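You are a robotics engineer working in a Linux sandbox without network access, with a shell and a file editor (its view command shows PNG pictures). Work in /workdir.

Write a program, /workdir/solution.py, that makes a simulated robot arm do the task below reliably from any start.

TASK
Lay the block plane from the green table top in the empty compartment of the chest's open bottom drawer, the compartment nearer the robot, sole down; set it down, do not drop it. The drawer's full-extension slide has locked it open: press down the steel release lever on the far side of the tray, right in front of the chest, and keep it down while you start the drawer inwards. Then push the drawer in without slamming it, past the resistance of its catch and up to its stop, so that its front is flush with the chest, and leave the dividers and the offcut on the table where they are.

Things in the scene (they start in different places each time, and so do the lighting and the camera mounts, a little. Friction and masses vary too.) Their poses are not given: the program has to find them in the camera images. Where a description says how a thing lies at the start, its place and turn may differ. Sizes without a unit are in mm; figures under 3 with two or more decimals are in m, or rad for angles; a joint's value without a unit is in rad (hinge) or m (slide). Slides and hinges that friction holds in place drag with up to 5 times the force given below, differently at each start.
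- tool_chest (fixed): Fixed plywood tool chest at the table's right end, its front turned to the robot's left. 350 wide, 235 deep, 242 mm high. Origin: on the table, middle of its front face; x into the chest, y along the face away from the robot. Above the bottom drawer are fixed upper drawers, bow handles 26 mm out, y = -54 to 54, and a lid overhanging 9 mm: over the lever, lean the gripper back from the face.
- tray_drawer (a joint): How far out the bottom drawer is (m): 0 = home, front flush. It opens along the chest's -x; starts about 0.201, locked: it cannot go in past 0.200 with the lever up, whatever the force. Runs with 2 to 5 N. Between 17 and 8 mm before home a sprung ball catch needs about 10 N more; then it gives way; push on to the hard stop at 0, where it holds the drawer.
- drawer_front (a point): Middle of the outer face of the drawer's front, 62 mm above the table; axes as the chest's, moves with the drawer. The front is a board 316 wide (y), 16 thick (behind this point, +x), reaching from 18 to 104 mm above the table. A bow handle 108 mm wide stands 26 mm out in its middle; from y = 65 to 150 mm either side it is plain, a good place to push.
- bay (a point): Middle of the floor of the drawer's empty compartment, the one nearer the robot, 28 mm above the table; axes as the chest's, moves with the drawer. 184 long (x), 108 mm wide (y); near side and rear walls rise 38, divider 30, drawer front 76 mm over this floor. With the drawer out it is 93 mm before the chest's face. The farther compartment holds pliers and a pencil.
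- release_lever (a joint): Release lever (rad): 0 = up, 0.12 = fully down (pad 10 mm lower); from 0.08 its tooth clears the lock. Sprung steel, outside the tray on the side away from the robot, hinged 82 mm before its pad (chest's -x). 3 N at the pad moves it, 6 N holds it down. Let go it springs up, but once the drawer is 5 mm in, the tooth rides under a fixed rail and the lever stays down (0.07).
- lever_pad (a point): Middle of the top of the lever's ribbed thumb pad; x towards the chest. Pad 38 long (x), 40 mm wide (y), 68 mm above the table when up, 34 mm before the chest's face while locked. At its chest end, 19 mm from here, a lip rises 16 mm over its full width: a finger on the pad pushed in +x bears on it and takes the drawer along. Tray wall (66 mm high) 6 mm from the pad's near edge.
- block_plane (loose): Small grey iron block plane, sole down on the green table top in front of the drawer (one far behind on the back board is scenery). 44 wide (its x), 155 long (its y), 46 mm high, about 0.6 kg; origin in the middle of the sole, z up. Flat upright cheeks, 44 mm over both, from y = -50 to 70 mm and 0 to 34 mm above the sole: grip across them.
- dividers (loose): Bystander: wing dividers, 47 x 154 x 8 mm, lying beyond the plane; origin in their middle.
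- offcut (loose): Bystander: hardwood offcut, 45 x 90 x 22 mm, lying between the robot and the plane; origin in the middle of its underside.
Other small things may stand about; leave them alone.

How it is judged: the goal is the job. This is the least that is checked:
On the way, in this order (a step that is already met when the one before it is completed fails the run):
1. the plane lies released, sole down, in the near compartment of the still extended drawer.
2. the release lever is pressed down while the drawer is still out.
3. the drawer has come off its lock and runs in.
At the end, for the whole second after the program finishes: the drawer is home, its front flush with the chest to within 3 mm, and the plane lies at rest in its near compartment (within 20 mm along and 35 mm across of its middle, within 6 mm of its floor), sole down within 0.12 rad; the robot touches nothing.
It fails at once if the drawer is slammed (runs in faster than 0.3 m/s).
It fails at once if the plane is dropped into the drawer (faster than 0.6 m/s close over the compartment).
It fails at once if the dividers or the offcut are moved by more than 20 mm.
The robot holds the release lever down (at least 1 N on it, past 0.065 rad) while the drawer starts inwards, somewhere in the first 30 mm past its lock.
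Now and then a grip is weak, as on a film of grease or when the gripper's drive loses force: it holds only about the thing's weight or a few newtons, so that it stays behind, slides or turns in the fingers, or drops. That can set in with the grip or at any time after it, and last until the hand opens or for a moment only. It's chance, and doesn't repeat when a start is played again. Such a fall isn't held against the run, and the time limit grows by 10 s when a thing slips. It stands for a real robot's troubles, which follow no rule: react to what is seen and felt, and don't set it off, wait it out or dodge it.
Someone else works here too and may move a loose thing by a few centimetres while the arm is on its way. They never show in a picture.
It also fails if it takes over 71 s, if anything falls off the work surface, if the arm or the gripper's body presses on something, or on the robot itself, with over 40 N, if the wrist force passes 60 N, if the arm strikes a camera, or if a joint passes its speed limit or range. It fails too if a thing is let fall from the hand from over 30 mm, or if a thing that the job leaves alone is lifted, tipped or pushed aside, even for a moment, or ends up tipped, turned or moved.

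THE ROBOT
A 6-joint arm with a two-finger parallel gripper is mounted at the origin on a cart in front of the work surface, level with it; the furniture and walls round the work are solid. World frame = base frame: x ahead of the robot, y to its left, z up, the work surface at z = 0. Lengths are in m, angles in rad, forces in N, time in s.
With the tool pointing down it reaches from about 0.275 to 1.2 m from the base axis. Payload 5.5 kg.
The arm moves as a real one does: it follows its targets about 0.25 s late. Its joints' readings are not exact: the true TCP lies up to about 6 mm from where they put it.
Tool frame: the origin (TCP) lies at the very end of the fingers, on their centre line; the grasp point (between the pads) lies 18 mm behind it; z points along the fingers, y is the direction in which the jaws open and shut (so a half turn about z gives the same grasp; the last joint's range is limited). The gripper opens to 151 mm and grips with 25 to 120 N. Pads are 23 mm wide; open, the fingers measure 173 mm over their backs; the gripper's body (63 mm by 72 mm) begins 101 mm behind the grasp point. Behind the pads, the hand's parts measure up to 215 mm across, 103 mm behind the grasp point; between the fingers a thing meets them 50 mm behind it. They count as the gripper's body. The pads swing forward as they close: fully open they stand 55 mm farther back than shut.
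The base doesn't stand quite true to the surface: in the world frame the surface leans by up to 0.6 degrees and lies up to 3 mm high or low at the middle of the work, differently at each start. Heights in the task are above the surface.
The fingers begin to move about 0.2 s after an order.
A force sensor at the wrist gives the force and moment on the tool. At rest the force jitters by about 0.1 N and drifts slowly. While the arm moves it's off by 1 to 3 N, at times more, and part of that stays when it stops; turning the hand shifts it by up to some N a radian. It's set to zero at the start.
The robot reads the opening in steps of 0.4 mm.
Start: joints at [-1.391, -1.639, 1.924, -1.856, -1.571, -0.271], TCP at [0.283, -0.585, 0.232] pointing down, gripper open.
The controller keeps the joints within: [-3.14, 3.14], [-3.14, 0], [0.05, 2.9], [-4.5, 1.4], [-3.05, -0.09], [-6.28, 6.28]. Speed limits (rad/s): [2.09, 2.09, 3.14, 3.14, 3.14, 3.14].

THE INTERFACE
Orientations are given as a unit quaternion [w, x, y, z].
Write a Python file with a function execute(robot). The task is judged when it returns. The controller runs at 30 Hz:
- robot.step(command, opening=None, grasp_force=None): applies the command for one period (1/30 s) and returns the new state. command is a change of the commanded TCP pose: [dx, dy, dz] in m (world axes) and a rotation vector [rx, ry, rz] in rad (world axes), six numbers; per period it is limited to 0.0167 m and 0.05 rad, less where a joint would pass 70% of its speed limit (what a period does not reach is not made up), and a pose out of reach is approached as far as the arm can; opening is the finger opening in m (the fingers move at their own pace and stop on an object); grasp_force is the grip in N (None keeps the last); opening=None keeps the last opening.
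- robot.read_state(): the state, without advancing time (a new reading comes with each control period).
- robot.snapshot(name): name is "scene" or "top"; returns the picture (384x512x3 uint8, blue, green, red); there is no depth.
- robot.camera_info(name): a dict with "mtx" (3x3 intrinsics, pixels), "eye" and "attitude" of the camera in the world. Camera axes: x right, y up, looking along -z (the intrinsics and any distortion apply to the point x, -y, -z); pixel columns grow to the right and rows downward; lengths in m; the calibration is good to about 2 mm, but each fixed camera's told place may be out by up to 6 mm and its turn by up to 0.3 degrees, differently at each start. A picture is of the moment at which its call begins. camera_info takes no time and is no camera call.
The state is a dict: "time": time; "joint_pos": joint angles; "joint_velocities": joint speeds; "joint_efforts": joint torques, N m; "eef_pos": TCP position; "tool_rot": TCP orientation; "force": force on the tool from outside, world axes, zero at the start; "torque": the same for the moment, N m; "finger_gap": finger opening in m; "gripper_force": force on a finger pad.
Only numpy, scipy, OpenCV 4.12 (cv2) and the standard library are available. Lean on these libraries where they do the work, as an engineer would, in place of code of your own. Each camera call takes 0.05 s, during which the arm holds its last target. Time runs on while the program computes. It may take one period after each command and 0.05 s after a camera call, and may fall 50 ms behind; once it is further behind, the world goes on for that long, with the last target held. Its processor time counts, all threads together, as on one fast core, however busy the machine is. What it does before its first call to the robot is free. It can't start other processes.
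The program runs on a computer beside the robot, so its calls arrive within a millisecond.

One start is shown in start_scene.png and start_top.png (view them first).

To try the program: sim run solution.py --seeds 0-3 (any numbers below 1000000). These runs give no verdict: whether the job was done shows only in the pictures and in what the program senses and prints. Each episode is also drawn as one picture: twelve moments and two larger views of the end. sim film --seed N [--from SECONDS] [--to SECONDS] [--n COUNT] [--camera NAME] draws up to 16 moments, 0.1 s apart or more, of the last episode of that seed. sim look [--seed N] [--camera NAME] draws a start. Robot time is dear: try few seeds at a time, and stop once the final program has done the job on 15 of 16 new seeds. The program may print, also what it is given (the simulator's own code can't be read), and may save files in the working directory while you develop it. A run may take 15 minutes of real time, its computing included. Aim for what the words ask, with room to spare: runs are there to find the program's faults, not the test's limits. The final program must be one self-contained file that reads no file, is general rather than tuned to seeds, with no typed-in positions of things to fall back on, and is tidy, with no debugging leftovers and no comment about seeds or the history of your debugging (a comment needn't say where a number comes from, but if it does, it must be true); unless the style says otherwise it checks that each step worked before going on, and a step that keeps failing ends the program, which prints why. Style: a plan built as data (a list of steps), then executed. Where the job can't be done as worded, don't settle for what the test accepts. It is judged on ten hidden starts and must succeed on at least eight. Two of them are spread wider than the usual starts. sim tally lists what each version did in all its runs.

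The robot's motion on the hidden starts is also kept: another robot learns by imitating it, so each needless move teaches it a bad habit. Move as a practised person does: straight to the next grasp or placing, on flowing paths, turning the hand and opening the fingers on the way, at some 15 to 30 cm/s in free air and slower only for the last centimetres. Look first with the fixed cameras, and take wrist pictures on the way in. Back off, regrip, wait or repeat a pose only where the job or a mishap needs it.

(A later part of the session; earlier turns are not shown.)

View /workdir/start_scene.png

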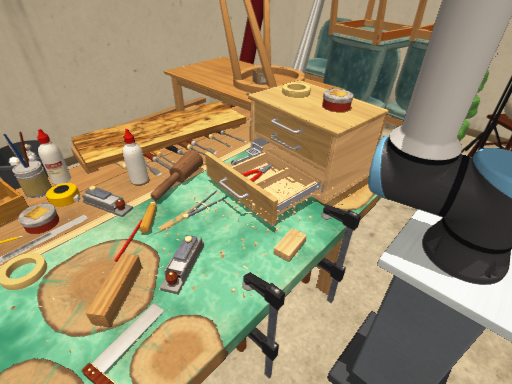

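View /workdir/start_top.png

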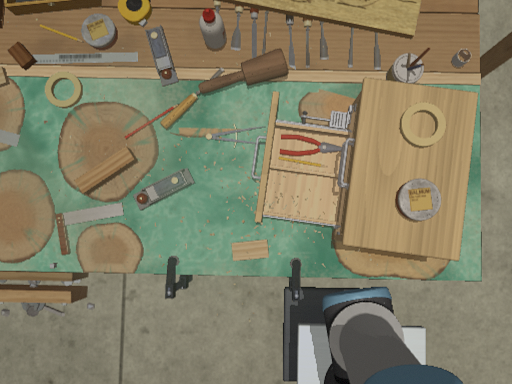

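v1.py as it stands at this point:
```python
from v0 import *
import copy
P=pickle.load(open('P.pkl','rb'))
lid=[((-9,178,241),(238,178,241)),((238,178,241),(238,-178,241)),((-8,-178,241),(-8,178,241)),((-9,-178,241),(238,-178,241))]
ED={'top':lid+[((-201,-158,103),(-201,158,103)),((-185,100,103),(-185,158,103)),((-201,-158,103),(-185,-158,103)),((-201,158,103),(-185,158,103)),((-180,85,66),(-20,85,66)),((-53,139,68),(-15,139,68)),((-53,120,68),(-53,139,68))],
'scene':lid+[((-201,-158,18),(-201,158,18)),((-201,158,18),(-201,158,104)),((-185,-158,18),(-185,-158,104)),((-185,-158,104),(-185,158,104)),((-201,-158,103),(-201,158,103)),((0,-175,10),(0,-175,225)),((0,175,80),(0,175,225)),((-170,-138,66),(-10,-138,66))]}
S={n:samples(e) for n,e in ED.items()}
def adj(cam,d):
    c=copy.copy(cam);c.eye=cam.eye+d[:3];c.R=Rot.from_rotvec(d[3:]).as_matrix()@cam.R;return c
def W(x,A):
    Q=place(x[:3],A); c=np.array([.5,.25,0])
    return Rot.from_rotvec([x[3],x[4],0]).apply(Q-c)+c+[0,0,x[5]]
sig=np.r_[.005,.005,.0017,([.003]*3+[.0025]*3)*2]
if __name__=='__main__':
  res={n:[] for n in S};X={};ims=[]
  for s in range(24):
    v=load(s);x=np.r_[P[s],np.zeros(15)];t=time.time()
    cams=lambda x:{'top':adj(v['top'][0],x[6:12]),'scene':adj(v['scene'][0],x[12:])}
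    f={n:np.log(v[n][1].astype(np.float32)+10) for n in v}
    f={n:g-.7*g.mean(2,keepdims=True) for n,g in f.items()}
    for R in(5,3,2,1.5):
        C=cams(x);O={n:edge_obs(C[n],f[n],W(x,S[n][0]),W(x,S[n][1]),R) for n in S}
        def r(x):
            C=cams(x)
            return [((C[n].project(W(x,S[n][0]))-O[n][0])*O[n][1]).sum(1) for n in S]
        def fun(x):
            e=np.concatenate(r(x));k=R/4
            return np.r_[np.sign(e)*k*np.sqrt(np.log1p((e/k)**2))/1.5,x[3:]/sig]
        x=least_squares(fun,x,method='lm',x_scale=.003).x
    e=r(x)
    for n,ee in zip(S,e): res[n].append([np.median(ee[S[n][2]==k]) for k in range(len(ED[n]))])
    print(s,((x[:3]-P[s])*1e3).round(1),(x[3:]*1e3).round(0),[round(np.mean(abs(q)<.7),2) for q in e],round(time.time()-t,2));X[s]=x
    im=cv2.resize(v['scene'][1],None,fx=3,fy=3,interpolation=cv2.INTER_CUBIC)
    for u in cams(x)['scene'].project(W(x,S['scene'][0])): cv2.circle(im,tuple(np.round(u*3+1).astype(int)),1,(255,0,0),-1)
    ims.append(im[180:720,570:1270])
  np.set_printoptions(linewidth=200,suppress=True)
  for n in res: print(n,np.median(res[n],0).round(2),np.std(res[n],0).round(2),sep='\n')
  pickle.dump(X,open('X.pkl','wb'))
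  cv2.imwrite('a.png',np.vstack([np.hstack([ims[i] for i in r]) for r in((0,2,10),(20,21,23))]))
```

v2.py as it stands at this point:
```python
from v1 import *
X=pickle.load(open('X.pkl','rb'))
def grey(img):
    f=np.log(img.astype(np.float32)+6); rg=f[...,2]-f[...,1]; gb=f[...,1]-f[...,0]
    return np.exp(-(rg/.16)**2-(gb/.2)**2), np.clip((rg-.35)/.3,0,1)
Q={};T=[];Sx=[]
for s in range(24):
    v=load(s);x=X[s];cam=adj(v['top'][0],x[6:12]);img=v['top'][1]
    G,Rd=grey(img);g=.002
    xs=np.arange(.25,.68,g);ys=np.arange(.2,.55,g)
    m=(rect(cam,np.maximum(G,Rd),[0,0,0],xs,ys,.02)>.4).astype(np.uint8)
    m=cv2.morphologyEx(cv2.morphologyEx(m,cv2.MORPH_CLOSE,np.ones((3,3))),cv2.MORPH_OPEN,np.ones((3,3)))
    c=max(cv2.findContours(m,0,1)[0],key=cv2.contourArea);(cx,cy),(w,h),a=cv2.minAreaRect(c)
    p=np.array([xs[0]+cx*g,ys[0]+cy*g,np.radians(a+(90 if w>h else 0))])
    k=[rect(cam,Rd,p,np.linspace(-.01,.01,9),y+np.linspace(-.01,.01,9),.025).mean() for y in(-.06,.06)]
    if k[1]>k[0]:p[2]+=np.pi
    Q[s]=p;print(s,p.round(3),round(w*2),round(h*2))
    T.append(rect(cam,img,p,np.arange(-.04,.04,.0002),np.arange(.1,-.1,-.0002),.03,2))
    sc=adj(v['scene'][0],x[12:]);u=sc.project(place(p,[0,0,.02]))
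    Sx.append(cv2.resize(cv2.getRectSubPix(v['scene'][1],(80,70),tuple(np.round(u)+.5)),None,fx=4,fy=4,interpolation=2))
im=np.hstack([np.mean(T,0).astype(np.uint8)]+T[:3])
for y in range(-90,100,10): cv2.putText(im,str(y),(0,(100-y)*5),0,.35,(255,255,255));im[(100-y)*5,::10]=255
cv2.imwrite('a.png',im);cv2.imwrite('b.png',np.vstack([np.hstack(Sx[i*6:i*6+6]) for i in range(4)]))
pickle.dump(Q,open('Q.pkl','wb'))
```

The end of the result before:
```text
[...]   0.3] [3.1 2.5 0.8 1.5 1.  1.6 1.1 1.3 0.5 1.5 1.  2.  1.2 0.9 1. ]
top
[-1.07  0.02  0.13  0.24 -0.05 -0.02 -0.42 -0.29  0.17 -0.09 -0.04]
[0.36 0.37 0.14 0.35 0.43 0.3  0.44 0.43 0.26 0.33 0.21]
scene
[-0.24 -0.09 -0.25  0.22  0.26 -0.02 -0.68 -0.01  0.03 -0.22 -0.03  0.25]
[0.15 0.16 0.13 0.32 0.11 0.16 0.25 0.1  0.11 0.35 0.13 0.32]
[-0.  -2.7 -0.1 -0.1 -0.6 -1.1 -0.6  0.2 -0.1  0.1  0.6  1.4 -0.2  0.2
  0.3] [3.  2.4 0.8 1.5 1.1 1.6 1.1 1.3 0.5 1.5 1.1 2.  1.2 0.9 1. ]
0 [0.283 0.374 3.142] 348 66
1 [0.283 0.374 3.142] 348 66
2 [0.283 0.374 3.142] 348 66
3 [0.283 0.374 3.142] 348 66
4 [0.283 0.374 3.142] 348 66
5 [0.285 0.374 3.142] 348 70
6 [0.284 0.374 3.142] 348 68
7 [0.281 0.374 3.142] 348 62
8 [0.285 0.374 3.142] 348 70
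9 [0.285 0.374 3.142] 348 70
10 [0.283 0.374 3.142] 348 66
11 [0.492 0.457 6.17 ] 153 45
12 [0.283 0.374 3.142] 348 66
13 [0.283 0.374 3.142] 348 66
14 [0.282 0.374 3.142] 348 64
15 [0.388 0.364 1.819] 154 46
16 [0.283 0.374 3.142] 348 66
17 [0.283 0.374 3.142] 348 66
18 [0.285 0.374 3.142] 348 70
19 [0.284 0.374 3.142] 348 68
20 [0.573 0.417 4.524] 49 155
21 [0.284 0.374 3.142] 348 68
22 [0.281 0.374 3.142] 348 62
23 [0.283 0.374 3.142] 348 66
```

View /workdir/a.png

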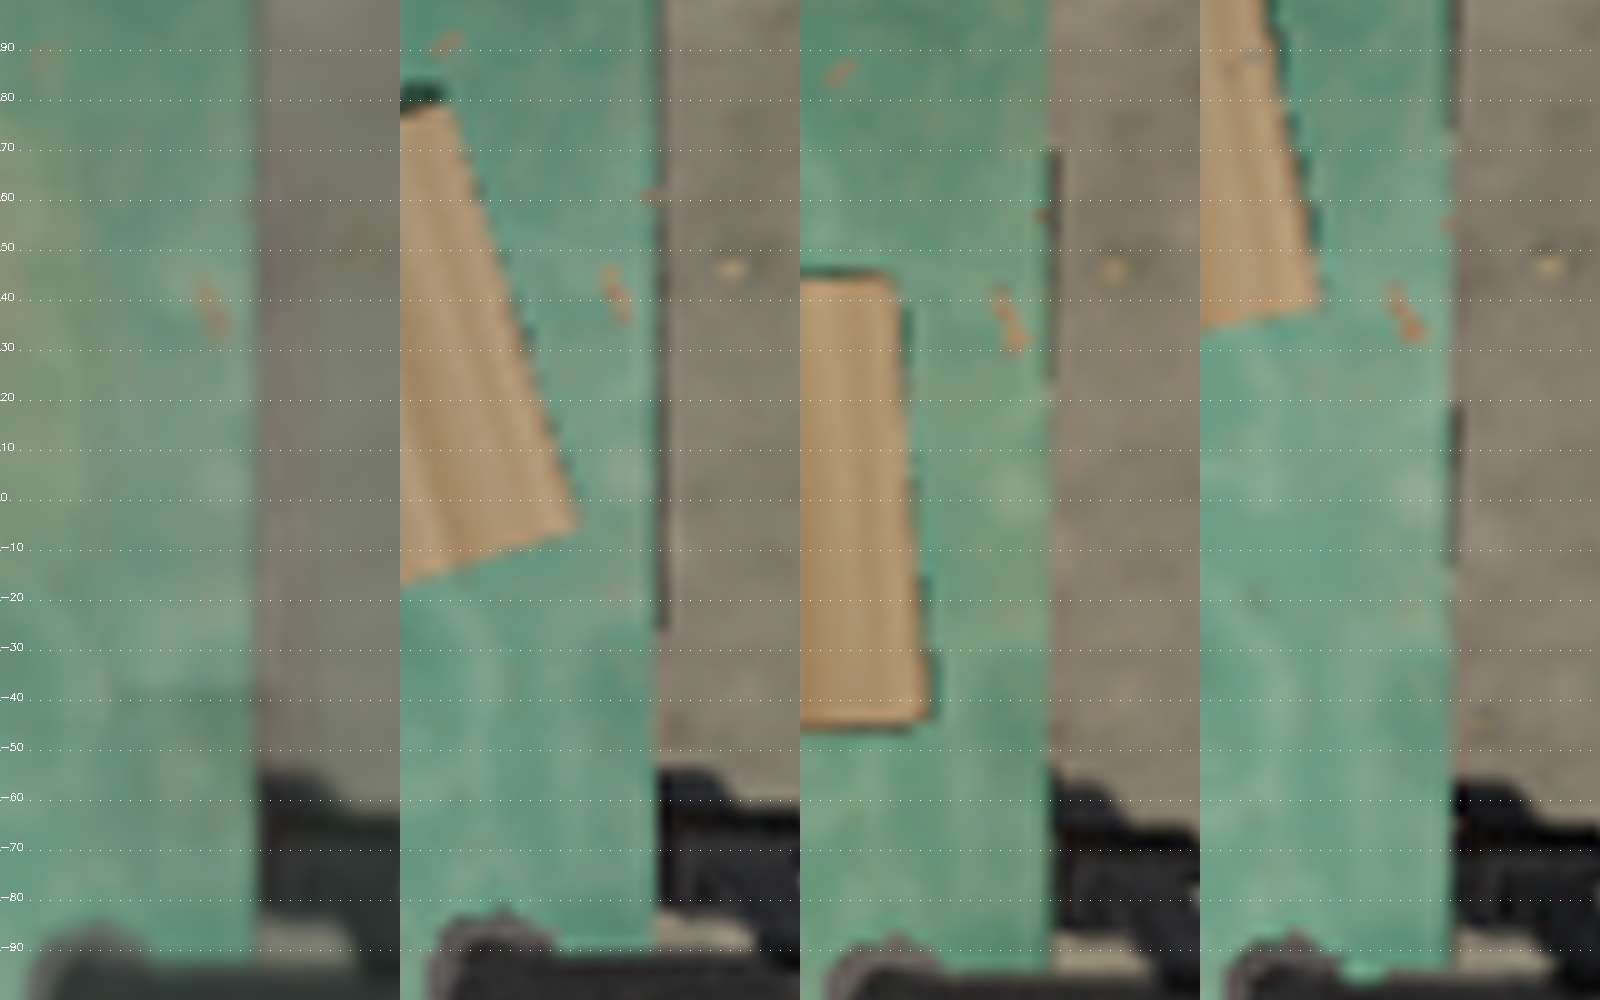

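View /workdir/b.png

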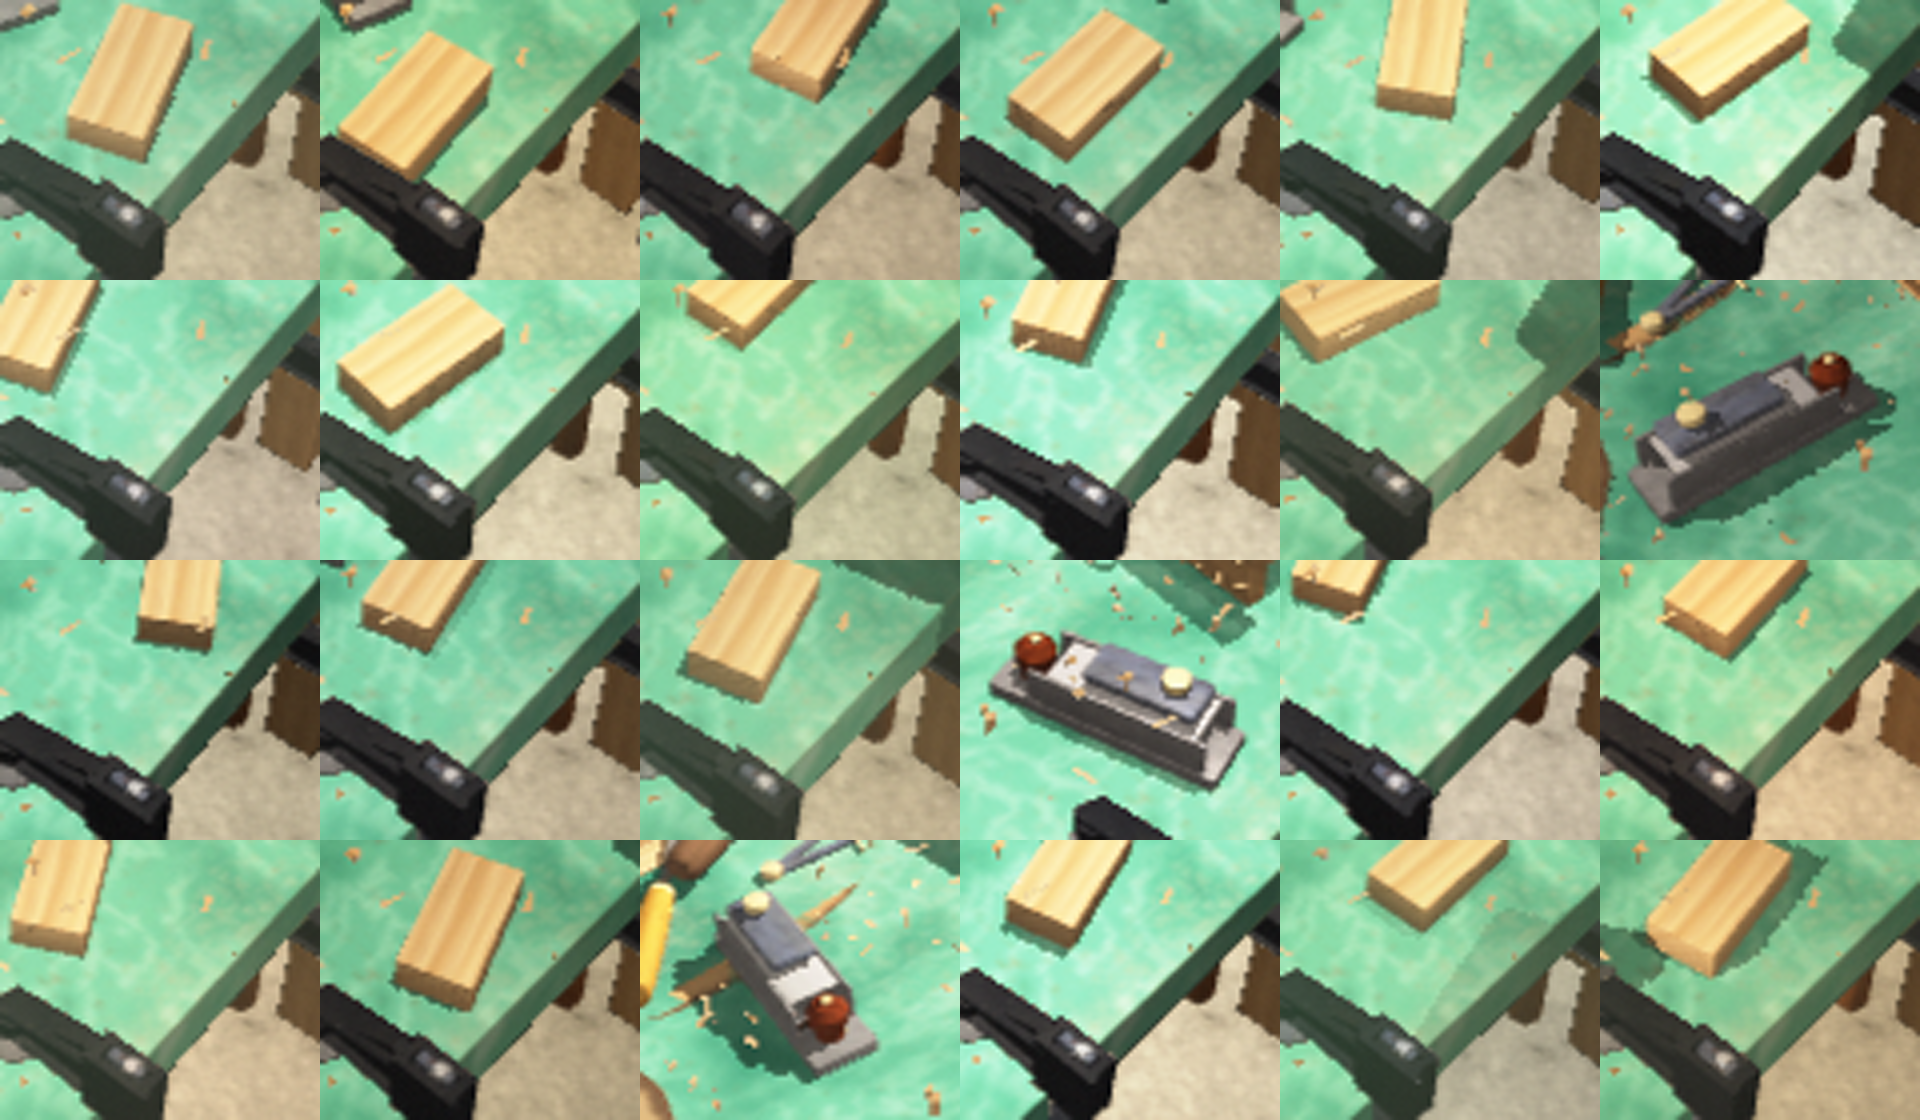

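```bash
cd /workdir; sed -i 's/178,241/180,241/g; s/238,/239,/g; s/((-185,-158,18),(-185,-158,104))/((-186,-157,18),(-186,-157,104))/' v1.py
for o in 0 0.5; do OFF=$o python3 v1.py | tail -6; python3 -c "
import pickle,numpy as np
X=np.array(list(pickle.load(open('X.pkl','rb')).values()));print((X[:,3:].mean(0)*1e3).round(1))"; done
sed -i 's/key=cv2.contourArea/key=lambda c:-abs(np.sort(cv2.minAreaRect(c)[1])-[23,77]).sum()/' v2.py; OFF=0.5 python3 v2.py
```

View /workdir/a.png

View /workdir/b.png

```text
top
[-0.25  0.24  0.22  0.03 -0.2   0.05 -0.03 -0.26  0.24 -0.    0.02]
[0.14 0.37 0.19 0.15 0.48 0.3  0.26 0.3  0.38 0.15 0.21]
scene
[-0.04 -0.21 -0.25  0.01  0.25 -0.02 -0.27 -0.01  0.01 -0.06 -0.01  0.26]
[0.14 0.15 0.15 0.15 0.1  0.12 0.21 0.11 0.1  0.34 0.17 0.16]
[ 0.8 -0.6 -0.5 -0.3 -0.5  0.3 -0.9 -0.1 -0.1  0.3  0.5  1.3  0.  -0.
  0.4]
top
[-0.26  0.24  0.2   0.02 -0.05  0.03 -0.   -0.26  0.24  0.    0.06]
[0.12 0.37 0.18 0.15 0.48 0.29 0.3  0.3  0.38 0.18 0.22]
scene
[-0.02 -0.21 -0.24  0.    0.25 -0.02 -0.28 -0.02  0.   -0.13 -0.    0.26]
[0.13 0.15 0.15 0.15 0.1  0.13 0.21 0.12 0.1  0.37 0.17 0.24]
[ 1.  -0.1 -0.7 -0.4 -0.4  0.3 -0.8  0.  -0.2  0.4  0.4  1.9 -0.3 -0.3
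  0.4]
0 [0.469 0.307 1.098] 47 154
1 [0.457 0.304 1.268] 46 153
2 [0.491 0.492 3.404] 46 127
3 [0.549 0.346 1.835] 156 47
4 [0.478 0.37  1.571] 44 152
5 [0.542 0.399 5.113] 155 46
6 [0.534 0.395 0.588] 48 154
7 [0.449 0.298 5.189] 156 45
8 [0.52  0.256 1.006] 46 155
9 [0.433 0.456 3.774] 47 156
10 [0.549 0.371 0.414] 47 155
11 [0.491 0.455 6.161] 153 45
12 [0.486 0.368 2.939] 154 45
13 [0.492 0.329 1.741] 153 45
14 [0.5   0.406 0.327] 49 155
15 [0.387 0.363 1.812] 153 46
16 [0.525 0.433 2.865] 154 46
17 [0.442 0.415 0.142] 44 153
18 [0.506 0.403 1.1  ] 47 154
19 [0.417 0.267 5.083] 153 45
20 [0.573 0.416 4.527] 49 154
21 [0.526 0.29  3.593] 48 154
22 [0.498 0.4   2.044] 154 46
23 [0.402 0.474 2.129] 153 47
```

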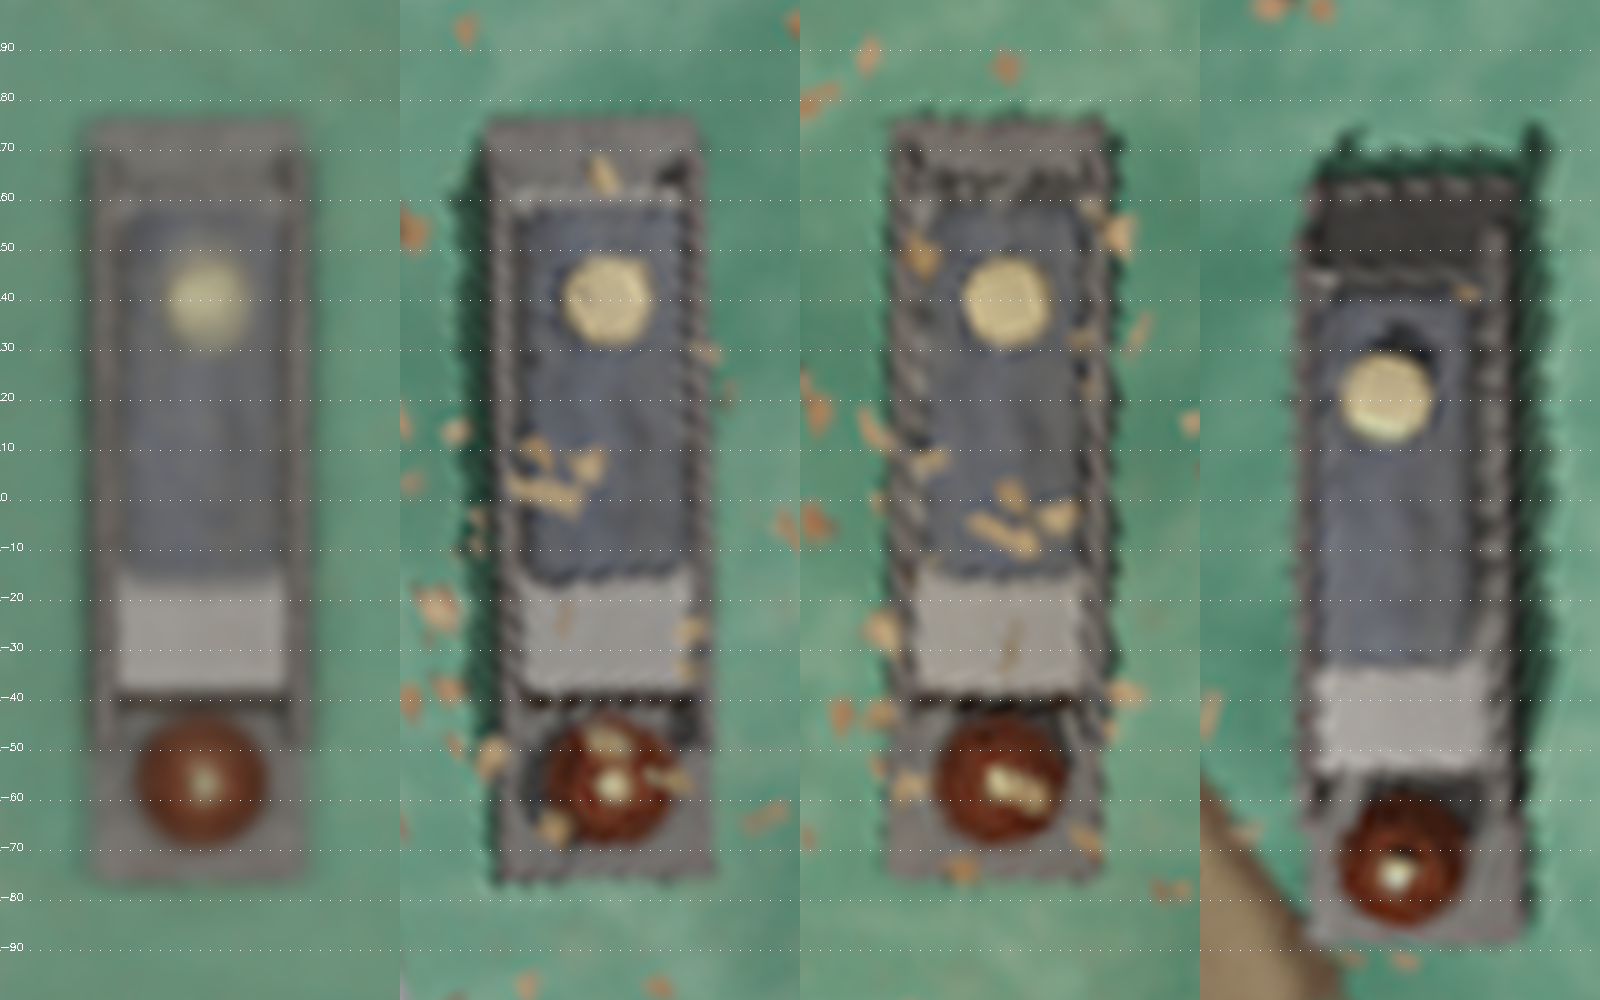

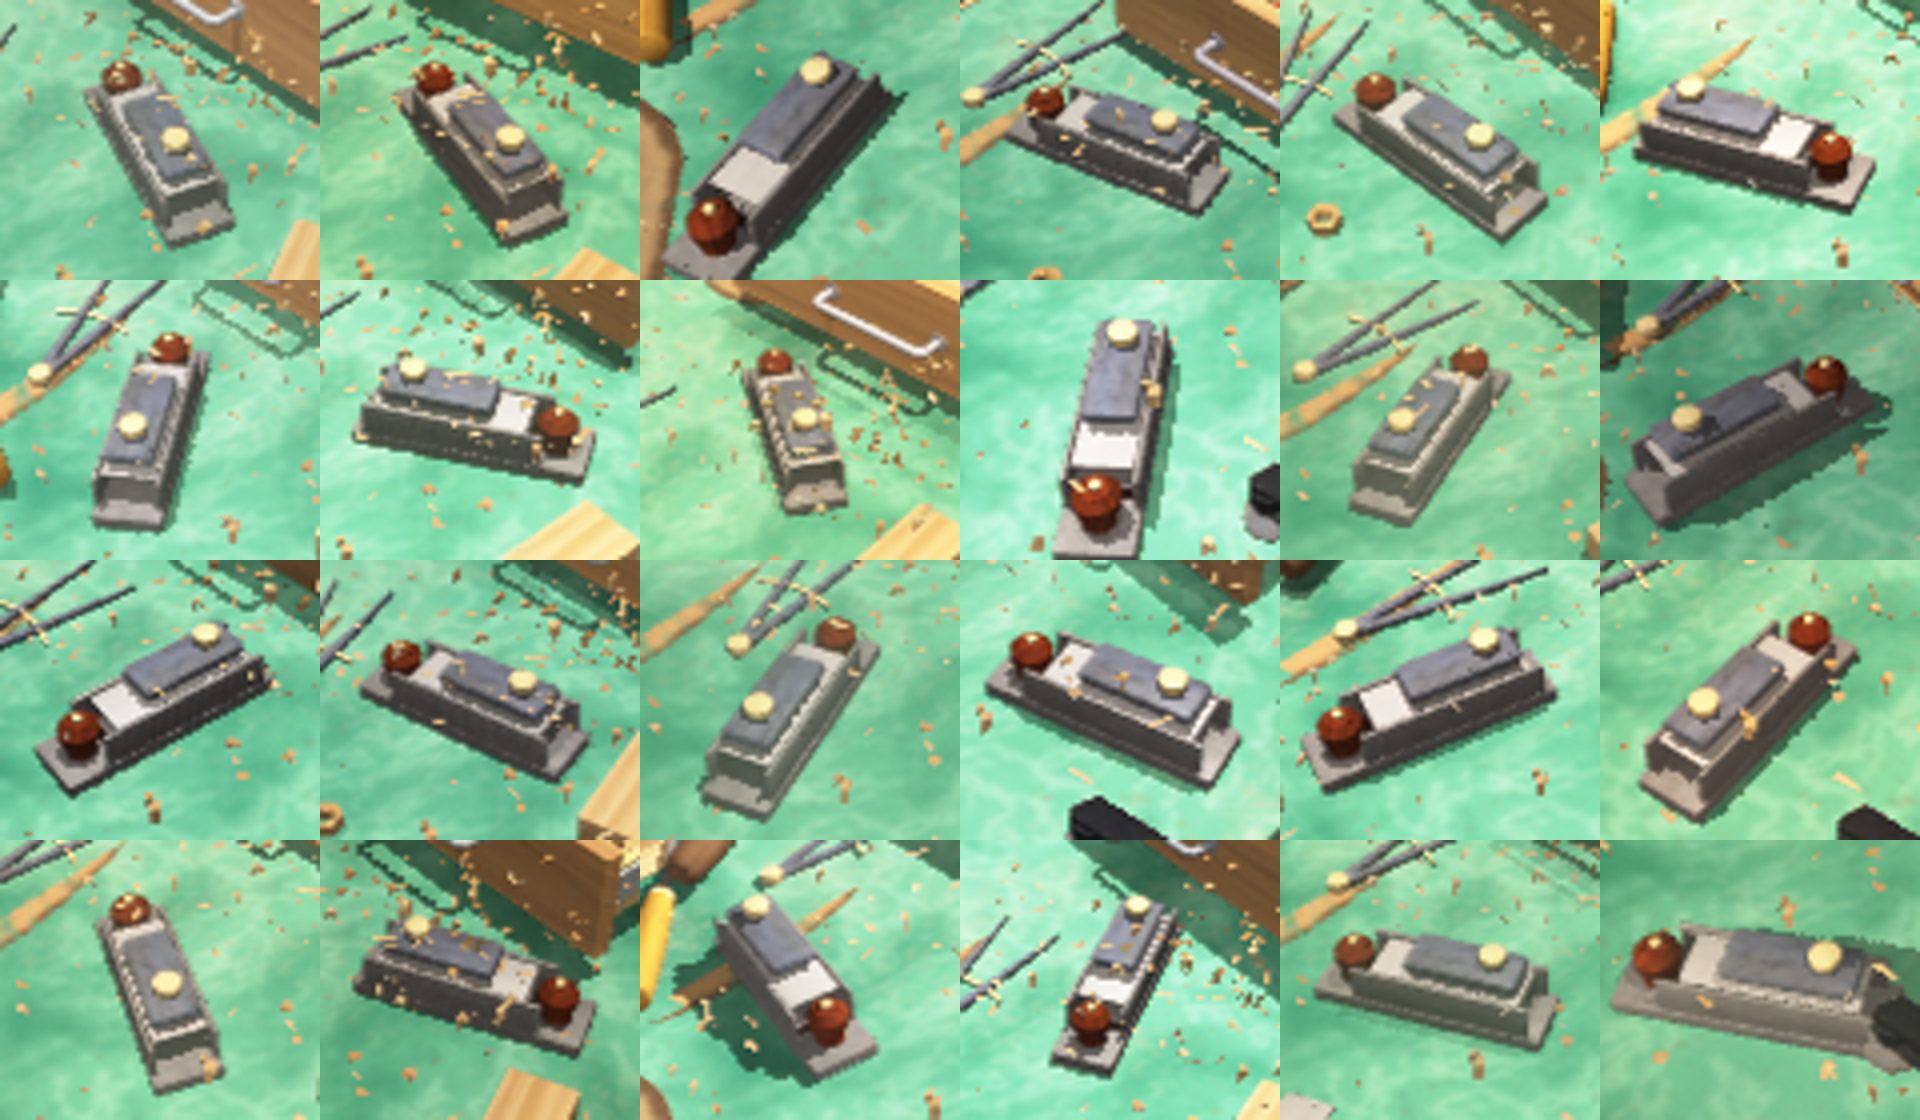

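```bash
cd /workdir; cat > v3.py <<'E'
from v1 import *
X=pickle.load(open('X.pkl','rb'));Q=pickle.load(open('Q.pkl','rb'))
def maps(img):
    f=np.log(img.astype(np.float32)+6); rg=f[...,2]-f[...,1]; gb=f[...,1]-f[...,0]
    red=cv2.morphologyEx(np.clip((rg-.4)/.15,0,1),cv2.MORPH_CLOSE,np.ones((3,3)))
    br=np.clip((gb-.14)/.12,0,1)*np.clip((.2-abs(rg-.03))/.08,0,1)
    return cv2.GaussianBlur(red,(0,0),3),cv2.GaussianBlur(br,(0,0),2),rg,gb
out=[]
np.set_printoptions(linewidth=200,suppress=True)
for s in range(24):
    if s==2: continue
    v=load(s);x=X[s];C=[adj(v['top'][0],x[6:12]),adj(v['scene'][0],x[12:])];M=[maps(v[n][1]) for n in('top','scene')]
    xp=np.r_[Q[s],x[3:]];row=[];pk=[];col=[]
    for k,p in enumerate(([0,-.056,.028],[0,.04,.046])):
        U=[]
        for c,m in zip(C,M):
            u=c.project(W(xp,np.array(p)));o=np.arange(-4,4,.1);g=(np.dstack(np.meshgrid(o,o))+u).astype(np.float32)
            r=cv2.remap(m[k],g,None,2);U.append(g.reshape(-1,2)[r.argmax()]);pk.append(r.max())
        row+=list(least_squares(lambda p:np.ravel([c.project(W(xp,p))-u for c,u in zip(C,U)]),p).x*1e3)
    for c,m in zip(C,M):
      for p in([0,-.027,.03],[0,.015,.04]):
        u=c.project(W(xp,np.array(p))).round().astype(int);col+=[np.median(q[u[1]-1:u[1]+2,u[0]-1:u[0]+2]) for q in m[2:]]
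    print(s,np.round(row,1),np.round(pk,2),np.round(col,2));out.append(row)
print(np.median(out,0),np.std(out,0))
E
OFF=0.5 python3 v3.py
```

```text
0 [ -0.  -59.   26.7   1.   39.6  52.4] [0.44 0.21 0.51 0.77] [ 0.01  0.03 -0.03 -0.07 -0.03 -0.01  0.04  0.11]
1 [ -1.  -56.3  27.1   0.8  39.8  53.2] [0.57 0.57 0.76 0.79] [ 0.05  0.08  0.   -0.03  0.07  0.1   0.04  0.01]
3 [  1.6 -56.1  29.    0.2  38.2  52.8] [0.62 0.53 0.42 0.72] [ 0.02  0.01 -0.02 -0.07  0.03  0.02 -0.01 -0.06]
4 [  1.2 -57.   27.1   1.   38.8  50.8] [0.68 0.48 0.28 0.76] [ 0.02  0.03 -0.02 -0.07  0.02  0.05 -0.01 -0.01]
5 [ -0.9 -51.4  22.7   0.7  40.5  59.2] [0.61 0.78 0.38 0.62] [ 0.03  0.04  0.   -0.05  0.02  0.03  0.02 -0.04]
6 [  0.7 -56.2  29.1  -0.3  43.9  53.9] [0.1  0.48 0.19 0.46] [ 0.01  0.01 -0.05 -0.06  0.   -0.05 -0.01 -0.07]
7 [ -2.9 -51.4  30.9  -0.7  42.7  54. ] [0.55 0.56 0.56 0.55] [ 0.02  0.02  0.07  0.11  0.02  0.03 -0.02 -0.06]
8 [  1.5 -58.1  28.1   0.5  35.8  49.3] [0.68 0.43 0.54 0.76] [0.05 0.06 0.05 0.08 0.04 0.03 0.04 0.29]
9 [ -1.4 -59.3  21.9  -1.1  35.3  45.1] [0.73 0.9  0.46 0.38] [ 0.02  0.03 -0.01 -0.05  0.02  0.02  0.01 -0.07]
10 [  0.4 -55.6  28.    1.2  41.9  51.6] [0.16 0.32 0.5  0.79] [ 0.02  0.04 -0.03 -0.03  0.04  0.07  0.06  0.1 ]
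11 [  0.7 -51.4  25.7   0.2  42.9  53. ] [0.77 0.65 0.53 0.81] [ 0.02  0.02 -0.02 -0.08  0.07  0.05  0.   -0.09]
12 [ -1.  -57.9  23.9   0.4  38.   51.5] [0.61 0.79 0.46 0.69] [ 0.01  0.02 -0.03 -0.07  0.02  0.02  0.   -0.05]
13 [ -0.7 -60.5  23.3   1.3  38.6  51.9] [0.07 0.53 0.45 0.74] [ 0.    0.03 -0.06 -0.04  0.02  0.02 -0.01 -0.07]
14 [  1.8 -52.8  29.3   0.4  42.1  51.6] [0.61 0.22 0.46 0.82] [ 0.03  0.03 -0.01 -0.06  0.02  0.06 -0.06 -0.03]
15 [  2.5 -56.7  30.3   4.2  39.9  55.3] [0.02 0.68 0.22 0.48] [ 0.01  0.04 -0.05 -0.03  0.03  0.03  0.01 -0.06]
16 [ -1.  -59.8  24.2   0.2  36.1  53.5] [0.73 0.83 0.47 0.59] [ 0.01  0.03 -0.03 -0.06  0.03  0.03  0.02 -0.03]
17 [  0.9 -54.3  25.    1.   41.9  54.3] [0.16 0.68 0.78 0.82] [ 0.04  0.07 -0.02  0.01  0.07  0.1   0.05 -0.03]
18 [  0.2 -59.6  25.4   0.7  39.3  52. ] [0.47 0.47 0.62 0.8 ] [ 0.03  0.04 -0.02 -0.05  0.01 -0.01  0.04  0.03]
19 [ -0.7 -56.2  22.2  -0.7  41.1  50.6] [0.34 0.77 0.53 0.79] [ 0.02  0.03  0.04  0.07  0.05  0.07 -0.01 -0.07]
20 [ -2.7 -53.   22.3  -2.5  42.5  52. ] [0.73 0.77 0.45 0.63] [ 0.02  0.02 -0.02 -0.05  0.02  0.03 -0.01 -0.05]
21 [  1.7 -54.8  24.7  -0.5  39.5  52.5] [0.02 0.74 0.42 0.43] [ 0.    0.03 -0.05 -0.04  0.02  0.02  0.01 -0.03]
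22 [  0.2 -58.   26.4   0.2  37.2  50.4] [0.73 0.46 0.35 0.79] [ 0.04  0.03  0.   -0.06  0.04  0.08 -0.02  0.01]
23 [  1.1 -58.6  24.7   0.5  38.6  51.8] [0.65 0.72 0.74 0.91] [ 0.04  0.05  0.   -0.04  0.06  0.1   0.    0.02]
[  0.24290215 -56.34959385  25.71291776   0.42282549  39.63384381  51.95977714] [1.38707852 2.74112687 2.62473545 1.16717022 2.32863716 2.46674372]
```

```bash
cd /workdir; cat > part_vision.py <<'E'
"""Lay the block plane in the chest's open drawer, unlock the drawer and shut it.

The chest is located first, and all further work is done in its frame: origin on
the table in the middle of its face, x into the chest, y away from the robot.
"""
import copy
from dataclasses import dataclass
from typing import Callable, NamedTuple

import cv2
import numpy as np
from scipy.optimize import least_squares, minimize
from scipy.spatial.transform import Rotation

cv2.setNumThreads(1)

# The chest, in its own frame, with the drawer locked open (m).
DRAWER_OUT = 0.201
FRONT_TOP = 0.104
CHEST_DEPTH = 0.240
BAY = np.array([-0.093, -0.076, 0.028])
LEVER_PAD = np.array([-0.034, 0.119, 0.068])

# Edges of the chest and its drawer that each camera sees (mm).
LID_EDGES = [((-9, 180, 241), (239, 180, 241)), ((239, 180, 241), (239, -180, 241)),
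             ((-8, -180, 241), (-8, 180, 241)), ((-9, -180, 241), (239, -180, 241))]
CHEST_EDGES = {
    "top": LID_EDGES + [
        ((-201, -158, 103), (-201, 158, 103)), ((-185, 100, 103), (-185, 158, 103)),
        ((-201, -158, 103), (-185, -158, 103)), ((-201, 158, 103), (-185, 158, 103)),
        ((-180, 85, 66), (-20, 85, 66)), ((-53, 139, 68), (-15, 139, 68)),
        ((-53, 120, 68), (-53, 139, 68))],
    "scene": LID_EDGES + [
        ((-201, -158, 18), (-201, 158, 18)), ((-201, 158, 18), (-201, 158, 104)),
        ((-186, -157, 18), (-186, -157, 104)), ((-185, -158, 104), (-185, 158, 104)),
        ((-201, -158, 103), (-201, 158, 103)), ((0, -175, 10), (0, -175, 225)),
        ((0, 175, 80), (0, 175, 225)), ((-170, -138, 66), (-10, -138, 66))],
}

# The block plane, in its own frame (m).
PLANE_WIDTH = 0.044
PLANE_LENGTH = 0.155
KNOB = np.array([0.0, -0.056, 0.027])
SCREW = np.array([0.0, 0.040, 0.051])


class StepFailed(Exception):
    """A step did not have the effect it should have had."""


class Frame(NamedTuple):
    """A rigid placement of a body."""
    rot: Rotation
    pos: np.ndarray

    def outward(self, points):
        return self.rot.apply(points) + self.pos

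    def inward(self, points):
        return self.rot.apply(points - self.pos, inverse=True)

    def nudged(self, shift, turn):
        return Frame(Rotation.from_rotvec(turn) * self.rot, self.pos + shift)


def about_z(angle):
    return Rotation.from_rotvec(np.multiply.outer(angle, [0.0, 0.0, 1.0]))


def ramp(value, low, high):
    return np.clip((value - low) / (high - low), 0, 1)


# ---------------------------------------------------------------- cameras

class Camera:
    """A pinhole camera; its frame has x right, y down and z ahead."""

    def __init__(self, info):
        self.mtx = np.array(info["mtx"], float)
        attitude = Rotation.from_quat(info["attitude"], scalar_first=True)
        self.frame = Frame(attitude * Rotation.from_rotvec([np.pi, 0, 0]), np.array(info["eye"]))

    def placed(self, frame):
        other = copy.copy(self)
        other.frame = frame
        return other

    def project(self, points):
        rays = (points - self.frame.pos) @ (self.frame.rot.as_matrix() @ self.mtx.T)
        return rays[..., :2] / rays[..., 2:]

    def at_height(self, pixel, height):
        ray = self.frame.rot.apply(np.linalg.solve(self.mtx, [*pixel, 1.0]))
        return self.frame.pos + ray * (height - self.frame.pos[2]) / ray[2]


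def sample(image, pixels):
    return cv2.remap(image, pixels.astype(np.float32), None, cv2.INTER_LINEAR)


def log_colour(picture):
    return cv2.LUT(picture, np.log(np.arange(256, dtype=np.float32) + 8))


def points_along(edges, spacing):
    """Points (m) spread along edges given in mm, and the edges' directions there."""
    points, directions = [], []
    for start, end in np.array(edges) / 1000:
        length = np.linalg.norm(end - start)
        count = max(3, int(length / spacing))
        points += list(np.linspace(start, end, count + 2)[1:-1])
        directions += [(end - start) / length] * count
    return np.array(points), np.array(directions)


# ---------------------------------------------------------------- finding the chest

def rough_chest(camera, picture):
    """Match the wooden drawer's outline against the green top, seen from above."""
    colour = log_colour(picture)
    wood = 2 * ramp(colour[..., 2] - colour[..., 1], -0.35, -0.05) - 1
    cell = 0.004
    x, y = np.meshgrid(np.arange(-0.26, 0, cell), np.arange(-0.19, 0.19, cell))
    template = np.full(x.shape, -1, np.float32)
    template[((x > -0.15) & (y > 0.085)) | ((x > -0.08) & (y < -0.14))] = 0
    template[(x > -0.19) & (y > -0.14) & (y < 0.085)] = 0.5
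    template[(x > -DRAWER_OUT) & (x < -0.185) & (abs(y) < 0.158)] = 3
    template /= abs(template).sum()
    axis = np.arange(-0.55, 0.55, cell)
    grid = np.dstack([*np.meshgrid(axis, axis), np.full((len(axis),) * 2, FRONT_TOP)])
    matches = []
    for yaw in -np.pi / 2 + np.radians(np.arange(-36, 37, 2)):
        floor = Frame(about_z(yaw), camera.frame.pos * [1, 1, 0])
        overhead = sample(wood, camera.project(grid @ floor.rot.as_matrix().T + floor.pos))
        _, score, _, (col, row) = cv2.minMaxLoc(cv2.matchTemplate(overhead, template, cv2.TM_CCORR))
        origin = floor.outward([axis[col] - x[0, 0], axis[row] - y[0, 0], 0])
        matches.append((score, Frame(floor.rot, origin)))
    return max(matches, key=lambda match: match[0])[1]


def nearest_edges(image, pixels, ahead, reach):
    """The strongest edge within reach across each model edge point, and its normal."""
    along = (ahead - pixels) / np.linalg.norm(ahead - pixels, axis=1, keepdims=True)
    normal = along[:, ::-1] * [1, -1]
    offsets = np.arange(-reach - 0.75, reach + 0.76, 0.25)
    lines = pixels[:, None] + offsets[:, None] * normal[:, None]
    profile = sum(sample(image, lines + side * along[:, None]) for side in (-1, 0, 1))
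    contrast = np.linalg.norm(profile[:, 6:] - profile[:, :-6], axis=2)
    offsets = offsets[3:-3]
    best = np.argmax(contrast * np.exp(-0.35 * (offsets / reach) ** 2), axis=1)
    return pixels + offsets[best, None] * normal, normal


def fit_chest(cameras, pictures):
    """Fit the chest's edges in both pictures, correcting the cameras' told poses too.

    Returns the chest's frame, the cameras placed in it and the share of edges matched.
    """
    rough = rough_chest(cameras["top"], pictures["top"])
    model = {name: points_along(CHEST_EDGES[name], 0.008) for name in cameras}
    images = {name: log_colour(pictures[name]) for name in cameras}
    images = {name: im - 0.7 * im.mean(axis=2, keepdims=True) for name, im in images.items()}
    spread = np.array([1, 1, 0.002, 0.005, 0.005, 1] + ([0.003] * 3 + [0.0025] * 3) * len(cameras))

    def unpack(params):
        own, *others = params.reshape(-1, 2, 3)
        chest, placed = rough.nudged(*own), {}
        for (name, camera), nudge in zip(cameras.items(), others):
            frame = camera.frame.nudged(*nudge)
            placed[name] = camera.placed(Frame(chest.rot.inv() * frame.rot, chest.inward(frame.pos)))
        return chest, placed

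    def misses(params):
        return np.concatenate([
            ((camera.project(model[name][0]) - seen[name][0]) * seen[name][1]).sum(axis=1)
            for name, camera in unpack(params)[1].items()])

    def residuals(params, scale):
        miss = misses(params)
        robust = np.sign(miss) * scale * np.sqrt(np.log1p((miss / scale) ** 2))
        return np.r_[robust / 1.5, params / spread]

    params, seen = np.zeros(len(spread)), {}
    for reach in (6, 4, 3, 2, 1.5):
        for name, camera in unpack(params)[1].items():
            points, directions = model[name]
            seen[name] = nearest_edges(images[name], camera.project(points),
                                       camera.project(points + 0.001 * directions), reach)
        params = least_squares(residuals, params, args=(reach / 4,), method="lm", x_scale=0.003).x
    return *unpack(params), np.mean(abs(misses(params)) < 0.7)


# ---------------------------------------------------------------- finding the plane

def circle(centre, radius, count=8):
    return centre + about_z(np.arange(count) * 2 * np.pi / count).apply([radius, 0, 0])


def plane_points():
    """Points on the plane, grouped by the look they should have in a picture."""
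    outline = [((-21, y, z), (21, y, z)) for y in (-76.5, 76.5) for z in (1, 6)]
    for x in (-21, 21):
        outline += [((x, -77, 1), (x, 77, 1)), ((x, -50, 33), (x, 70, 33))]
    cap = [((x, -35, 32), (x, 22, 40)) for x in (-11, 0, 11)]
    return {
        "outline": points_along(outline, 0.007)[0],
        "iron": np.vstack([points_along(cap, 0.014)[0], circle(SCREW - [0, 0, 0.005], 0.014, 12)]),
        "knob": np.vstack([circle(KNOB, 0.011, 12), circle(KNOB + [0, 0, 0.006], 0.008)]),
        "screw": np.vstack([circle(SCREW, 0.007), circle(SCREW, 0.003, 4)]),
    }


PLANE_POINTS = plane_points()


class View:
    """One picture, turned into maps of how much each pixel looks like a part of the plane."""

    def __init__(self, camera, picture):
        self.camera = camera
        blue, green, red = cv2.split(log_colour(picture))
        redness, yellowness = red - green, green - blue
        spot = cv2.morphologyEx(red, cv2.MORPH_TOPHAT, np.ones((13, 13), np.uint8))
        iron = ramp(abs(redness - 0.02), 0.3, 0.1) * ramp(abs(yellowness), 0.28, 0.12)
        knob = ramp(redness - 0.7 * yellowness, 0.02, 0.14) * ramp(redness, 0.12, 0.3)
        screw = ramp(spot, 0.15, 0.45) * ramp(yellowness, 0.06, 0.2) * ramp(redness, 0.35, 0.2)
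        looks = {"outline": np.maximum(iron, knob), "iron": iron, "knob": knob, "screw": screw}
        self.looks = {part: cv2.GaussianBlur(look, (5, 5), 0.8) for part, look in looks.items()}
        self.green = ramp(redness, -0.1, -0.2)

    def likeness(self, matrices, positions):
        """For each of several poses, from 0 to 1, how well the plane shows there."""
        score = 1.0
        for part, points in PLANE_POINTS.items():
            placed = points @ matrices.transpose(0, 2, 1) + positions[:, None]
            score = score * (sample(self.looks[part], self.camera.project(placed)).mean(axis=1) + 0.02)
        return score ** (1 / len(PLANE_POINTS))

    def knobs(self):
        """Pixels at the middle of red blobs of about the knob's size."""
        blob = cv2.blur(self.looks["knob"], (9, 9)) - cv2.blur(self.looks["knob"], (21, 21))
        peaks = (blob == cv2.dilate(blob, np.ones((9, 9), np.uint8))) & (blob > 0.15)
        return np.argwhere(peaks)[:, ::-1]

    def on_green(self, point):
        around = self.camera.project(circle(point * [1, 1, 0], 0.06, 24)[None])
        return sample(self.green, around).mean() > 0.25


def polish(views, guess, free):
    """Improve a pose in the free ones of its six coordinates; returns (likeness, pose)."""
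    steps = np.diag([0.004] * 3 + [0.08] * 3)[list(free)]

    def moved(amounts):
        return guess.nudged(*(amounts @ steps).reshape(2, 3))

    def cost(amounts):
        rot, pos = moved(amounts)
        return -np.mean([view.likeness(rot.as_matrix()[None], pos[None]) for view in views])

    simplex = np.vstack([np.zeros(len(free)), np.eye(len(free))])
    best = minimize(cost, simplex[0], method="Nelder-Mead",
                    options={"initial_simplex": simplex, "xatol": 0.05, "fatol": 0.002})
    return -best.fun, moved(best.x)


def plane_guesses(views, knobs, turns):
    """The best of the turns about each possible place of the knob, likeliest first."""
    matrices, guesses = turns.as_matrix(), []
    for knob in knobs:
        positions = knob - matrices @ KNOB
        scores = np.mean([view.likeness(matrices, positions) for view in views], axis=0)
        best = int(np.argmax(scores))
        guesses.append((scores[best], Frame(turns[best], positions[best])))
    return [guess for _, guess in sorted(guesses, key=lambda entry: -entry[0])]


def best_of(results):
    return max(results, key=lambda result: result[0], default=(0.0, None))


def find_standing_plane(views, near=None):
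    """The plane sole down on the green top, anywhere or near a point: (likeness, pose)."""
    lead = views[0]
    knobs = [lead.camera.at_height(pixel, KNOB[2]) for pixel in lead.knobs()]
    if near is not None:
        knobs = [knob for knob in knobs if np.linalg.norm(knob - near) < 0.15]
    guesses = plane_guesses(views, knobs, about_z(np.radians(np.arange(0, 360, 5))))
    if near is None:
        guesses = [guess for guess in guesses if lead.on_green(guess.pos)]
    return best_of(polish(views, guess, (0, 1, 5)) for guess in guesses[:1])
E
cat > t1.py <<'E'
from part_vision import *
import pickle,time,sys
np.set_printoptions(linewidth=200,suppress=True)
Q=pickle.load(open('Q.pkl','rb'))
def d(a,b): return np.r_[(a.pos-b.pos)*1e3,np.degrees((a.rot*b.rot.inv()).as_rotvec())].round(1)
for s in range(24):
    D=pickle.load(open(f'data/s{s}.pkl','rb'));N=('top','scene')
    t=time.process_time()
    ch,C,q=fit_chest({n:Camera(D[n][1]) for n in N},{n:D[n][0] for n in N});t1=time.process_time()
    V=[View(C[n],D[n][0]) for n in N];sc,p=find_standing_plane(V);t2=time.process_time()
    s2,p2=find_standing_plane([View(C['scene'],D['scene'][0])],p.pos);t3=time.process_time()
    s3,p3=find_standing_plane(V[:1]); s4,p4=polish(V,p,range(6))
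    print(s,round(q,2),np.round([sc,s2,s3,s4],2),((ch.outward(p.pos)[:2]-Q[s][:2])*1e3).round(1),d(p2,p)[[0,1,5]],d(p3,p)[[0,1,5]],d(p4,p),np.round([t1-t,t2-t1,t3-t2],3))
E
OMP_NUM_THREADS=1 python3 t1.py
```

```text
0 0.95 [0.75 0.72 0.82 0.76] [3.3 1.9] [ 0.1  2.3 -0.3] [ 0.4 -1.5 -0.6] [ 0.5 -1.1  1.5 -1.7 -1.4  0.1] [0.282 0.036 0.009]
1 0.92 [0.79 0.76 0.84 0.81] [2.3 0.7] [1.3 1.6 0.6] [-0.4 -0.5 -0.1] [-1.4 -1.1  0.2 -2.1  2.3 -0.6] [0.277 0.033 0.008]
2 0.87 [0.87 0.89 0.87 0.88] [-1.7 15.7] [ 1.4  2.5 -0.3] [-0.8 -0.7 -0.2] [-0.3 -0.2  3.3  0.9  0.8 -0.1] [0.224 0.031 0.008]
3 0.9 [0.82 0.83 0.83 0.83] [3.3 1.4] [1.3 1.9 0.9] [-0.1 -0.6 -0.3] [-0.4 -1.4  2.3 -1.5  0.6 -0.2] [0.212 0.035 0.008]
4 0.91 [0.8  0.78 0.81 0.8 ] [3.  1.2] [0.5 0.6 0.9] [-0.2 -0.4 -0.2] [-1.  -1.3 -0.3 -2.   1.6 -0.7] [0.226 0.032 0.009]
5 0.89 [0.84 0.85 0.84 0.84] [4.8 2.3] [-0.3  0.5 -1.8] [ 0.2 -0.7  0.6] [-1.   0.3  0.3  0.8  1.6  0.4] [0.233 0.034 0.008]
6 0.93 [0.75 0.78 0.76 0.77] [2.1 1.4] [0.1 1.8 0.4] [-0.1 -1.4  0.5] [-2.2 -0.5  1.1  0.7  3.2  0.2] [0.207 0.031 0.008]
7 0.89 [0.78 0.8  0.81 0.8 ] [4.7 1.3] [ 1.5  2.5 -0.2] [-0.3 -1.8  0.8] [-1.2 -1.2  2.7 -1.   1.6  0.6] [0.244 0.032 0.01 ]
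8 0.86 [0.77 0.68 0.87 0.78] [4.2 0.6] [-0.4  1.5 -0.8] [ 0.2 -0.5 -0.1] [-0.6 -0.6 -0.1 -1.2  1.4 -0.1] [0.298 0.035 0.009]
9 0.88 [0.82 0.79 0.86 0.83] [0.5 3.9] [-0.2  0.4  0.4] [ 0.4 -0.3 -0.4] [-0.2  1.  -0.4  1.7  0.5  0.2] [0.222 0.03  0.012]
10 0.86 [0.79 0.74 0.83 0.79] [1.6 1.9] [-0.7  0.6  0.1] [ 0.5 -0.3  0.4] [-0.9 -0.1 -1.8 -0.9  1.9  0.3] [0.271 0.033 0.008]
11 0.95 [0.86 0.87 0.87 0.87] [2.8 4.1] [ 0.2  0.4 -1. ] [-0.1 -0.3  0.5] [-0.7  0.6  0.2  1.3  1.1  0.3] [0.197 0.032 0.009]
12 0.92 [0.83 0.83 0.84 0.83] [2.5 1.5] [0.5 0.9 1.2] [-0.8 -0.2 -0.2] [-0.1  0.1  1.2  0.6 -0.4  0.2] [0.245 0.031 0.008]
13 0.94 [0.79 0.79 0.81 0.8 ] [3.8 1.9] [-0.2  1.2  1.4] [ 0.5 -1.2 -0.9] [-0.6 -1.3 -0.3 -2.5  1.3 -0.6] [0.244 0.026 0.009]
14 0.84 [0.81 0.74 0.89 0.82] [2.2 2.1] [ 0.7  0.8 -0. ] [-0.6 -0.5  0.1] [-2.8  0.2 -1.   0.5  3.3 -0. ] [0.291 0.032 0.007]
15 0.88 [0.72 0.82 0.7  0.75] [3.6 0.8] [1.4 2.9 1.6] [-0.2 -2.2 -1. ] [-1.3 -3.3  3.2 -3.8  1.5 -1.1] [0.212 0.025 0.01 ]
16 0.95 [0.86 0.89 0.85 0.86] [3.1 3.5] [-0.1  1.2  2.6] [ 0.4 -1.  -0.9] [ 0.8 -0.7 -0.2 -1.2 -1.2 -0.2] [0.246 0.033 0.008]
17 0.85 [0.83 0.84 0.83 0.84] [2.2 3. ] [ 0.5  1.  -0.5] [-0.1 -0.5  0.4] [-1.2 -0.1  0.2  0.1  2.2  0.2] [0.206 0.027 0.01 ]
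18 0.88 [0.81 0.78 0.86 0.82] [2.8 0.8] [0.7 2.1 0.2] [-0.  -0.6  0.1] [-0.2 -1.3  2.5 -1.3  0.3 -0.1] [0.282 0.033 0.007]
19 0.91 [0.83 0.85 0.83 0.84] [2.1 1.2] [-0.6 -0.4 -2.4] [ 0.2 -0.2  0.9] [-0.4  0.3 -1.4  0.3  1.5  0.5] [0.223 0.031 0.01 ]
20 0.8 [0.87 0.87 0.89 0.87] [3.9 2.2] [-0.1  2.5 -0.5] [ 0.7 -1.  -0.4] [ 0.7 -0.3 -0.  -0.5 -1.2 -0.4] [0.312 0.032 0.008]
21 0.91 [0.78 0.81 0.75 0.78] [2.1 0.5] [ 0.8  0.9 -0.3] [-0.4 -0.4 -0.2] [-0.5  0.6  1.2  1.8  0.4 -0. ] [0.199 0.028 0.011]
22 0.95 [0.8  0.77 0.85 0.81] [3.4 1.8] [-0.1  1.   0.2] [ 0.1 -0.6 -0.4] [ 0.  -1.  -0.5 -2.   0.4 -0.5] [0.231 0.037 0.008]
23 0.89 [0.88 0.87 0.88 0.88] [2.3 2. ] [0.1 0.2 0.5] [ 0.1 -0.3 -0.5] [-0.2 -0.4 -0.2 -1.1  0.1 -0.2] [0.186 0.035 0.009]
```

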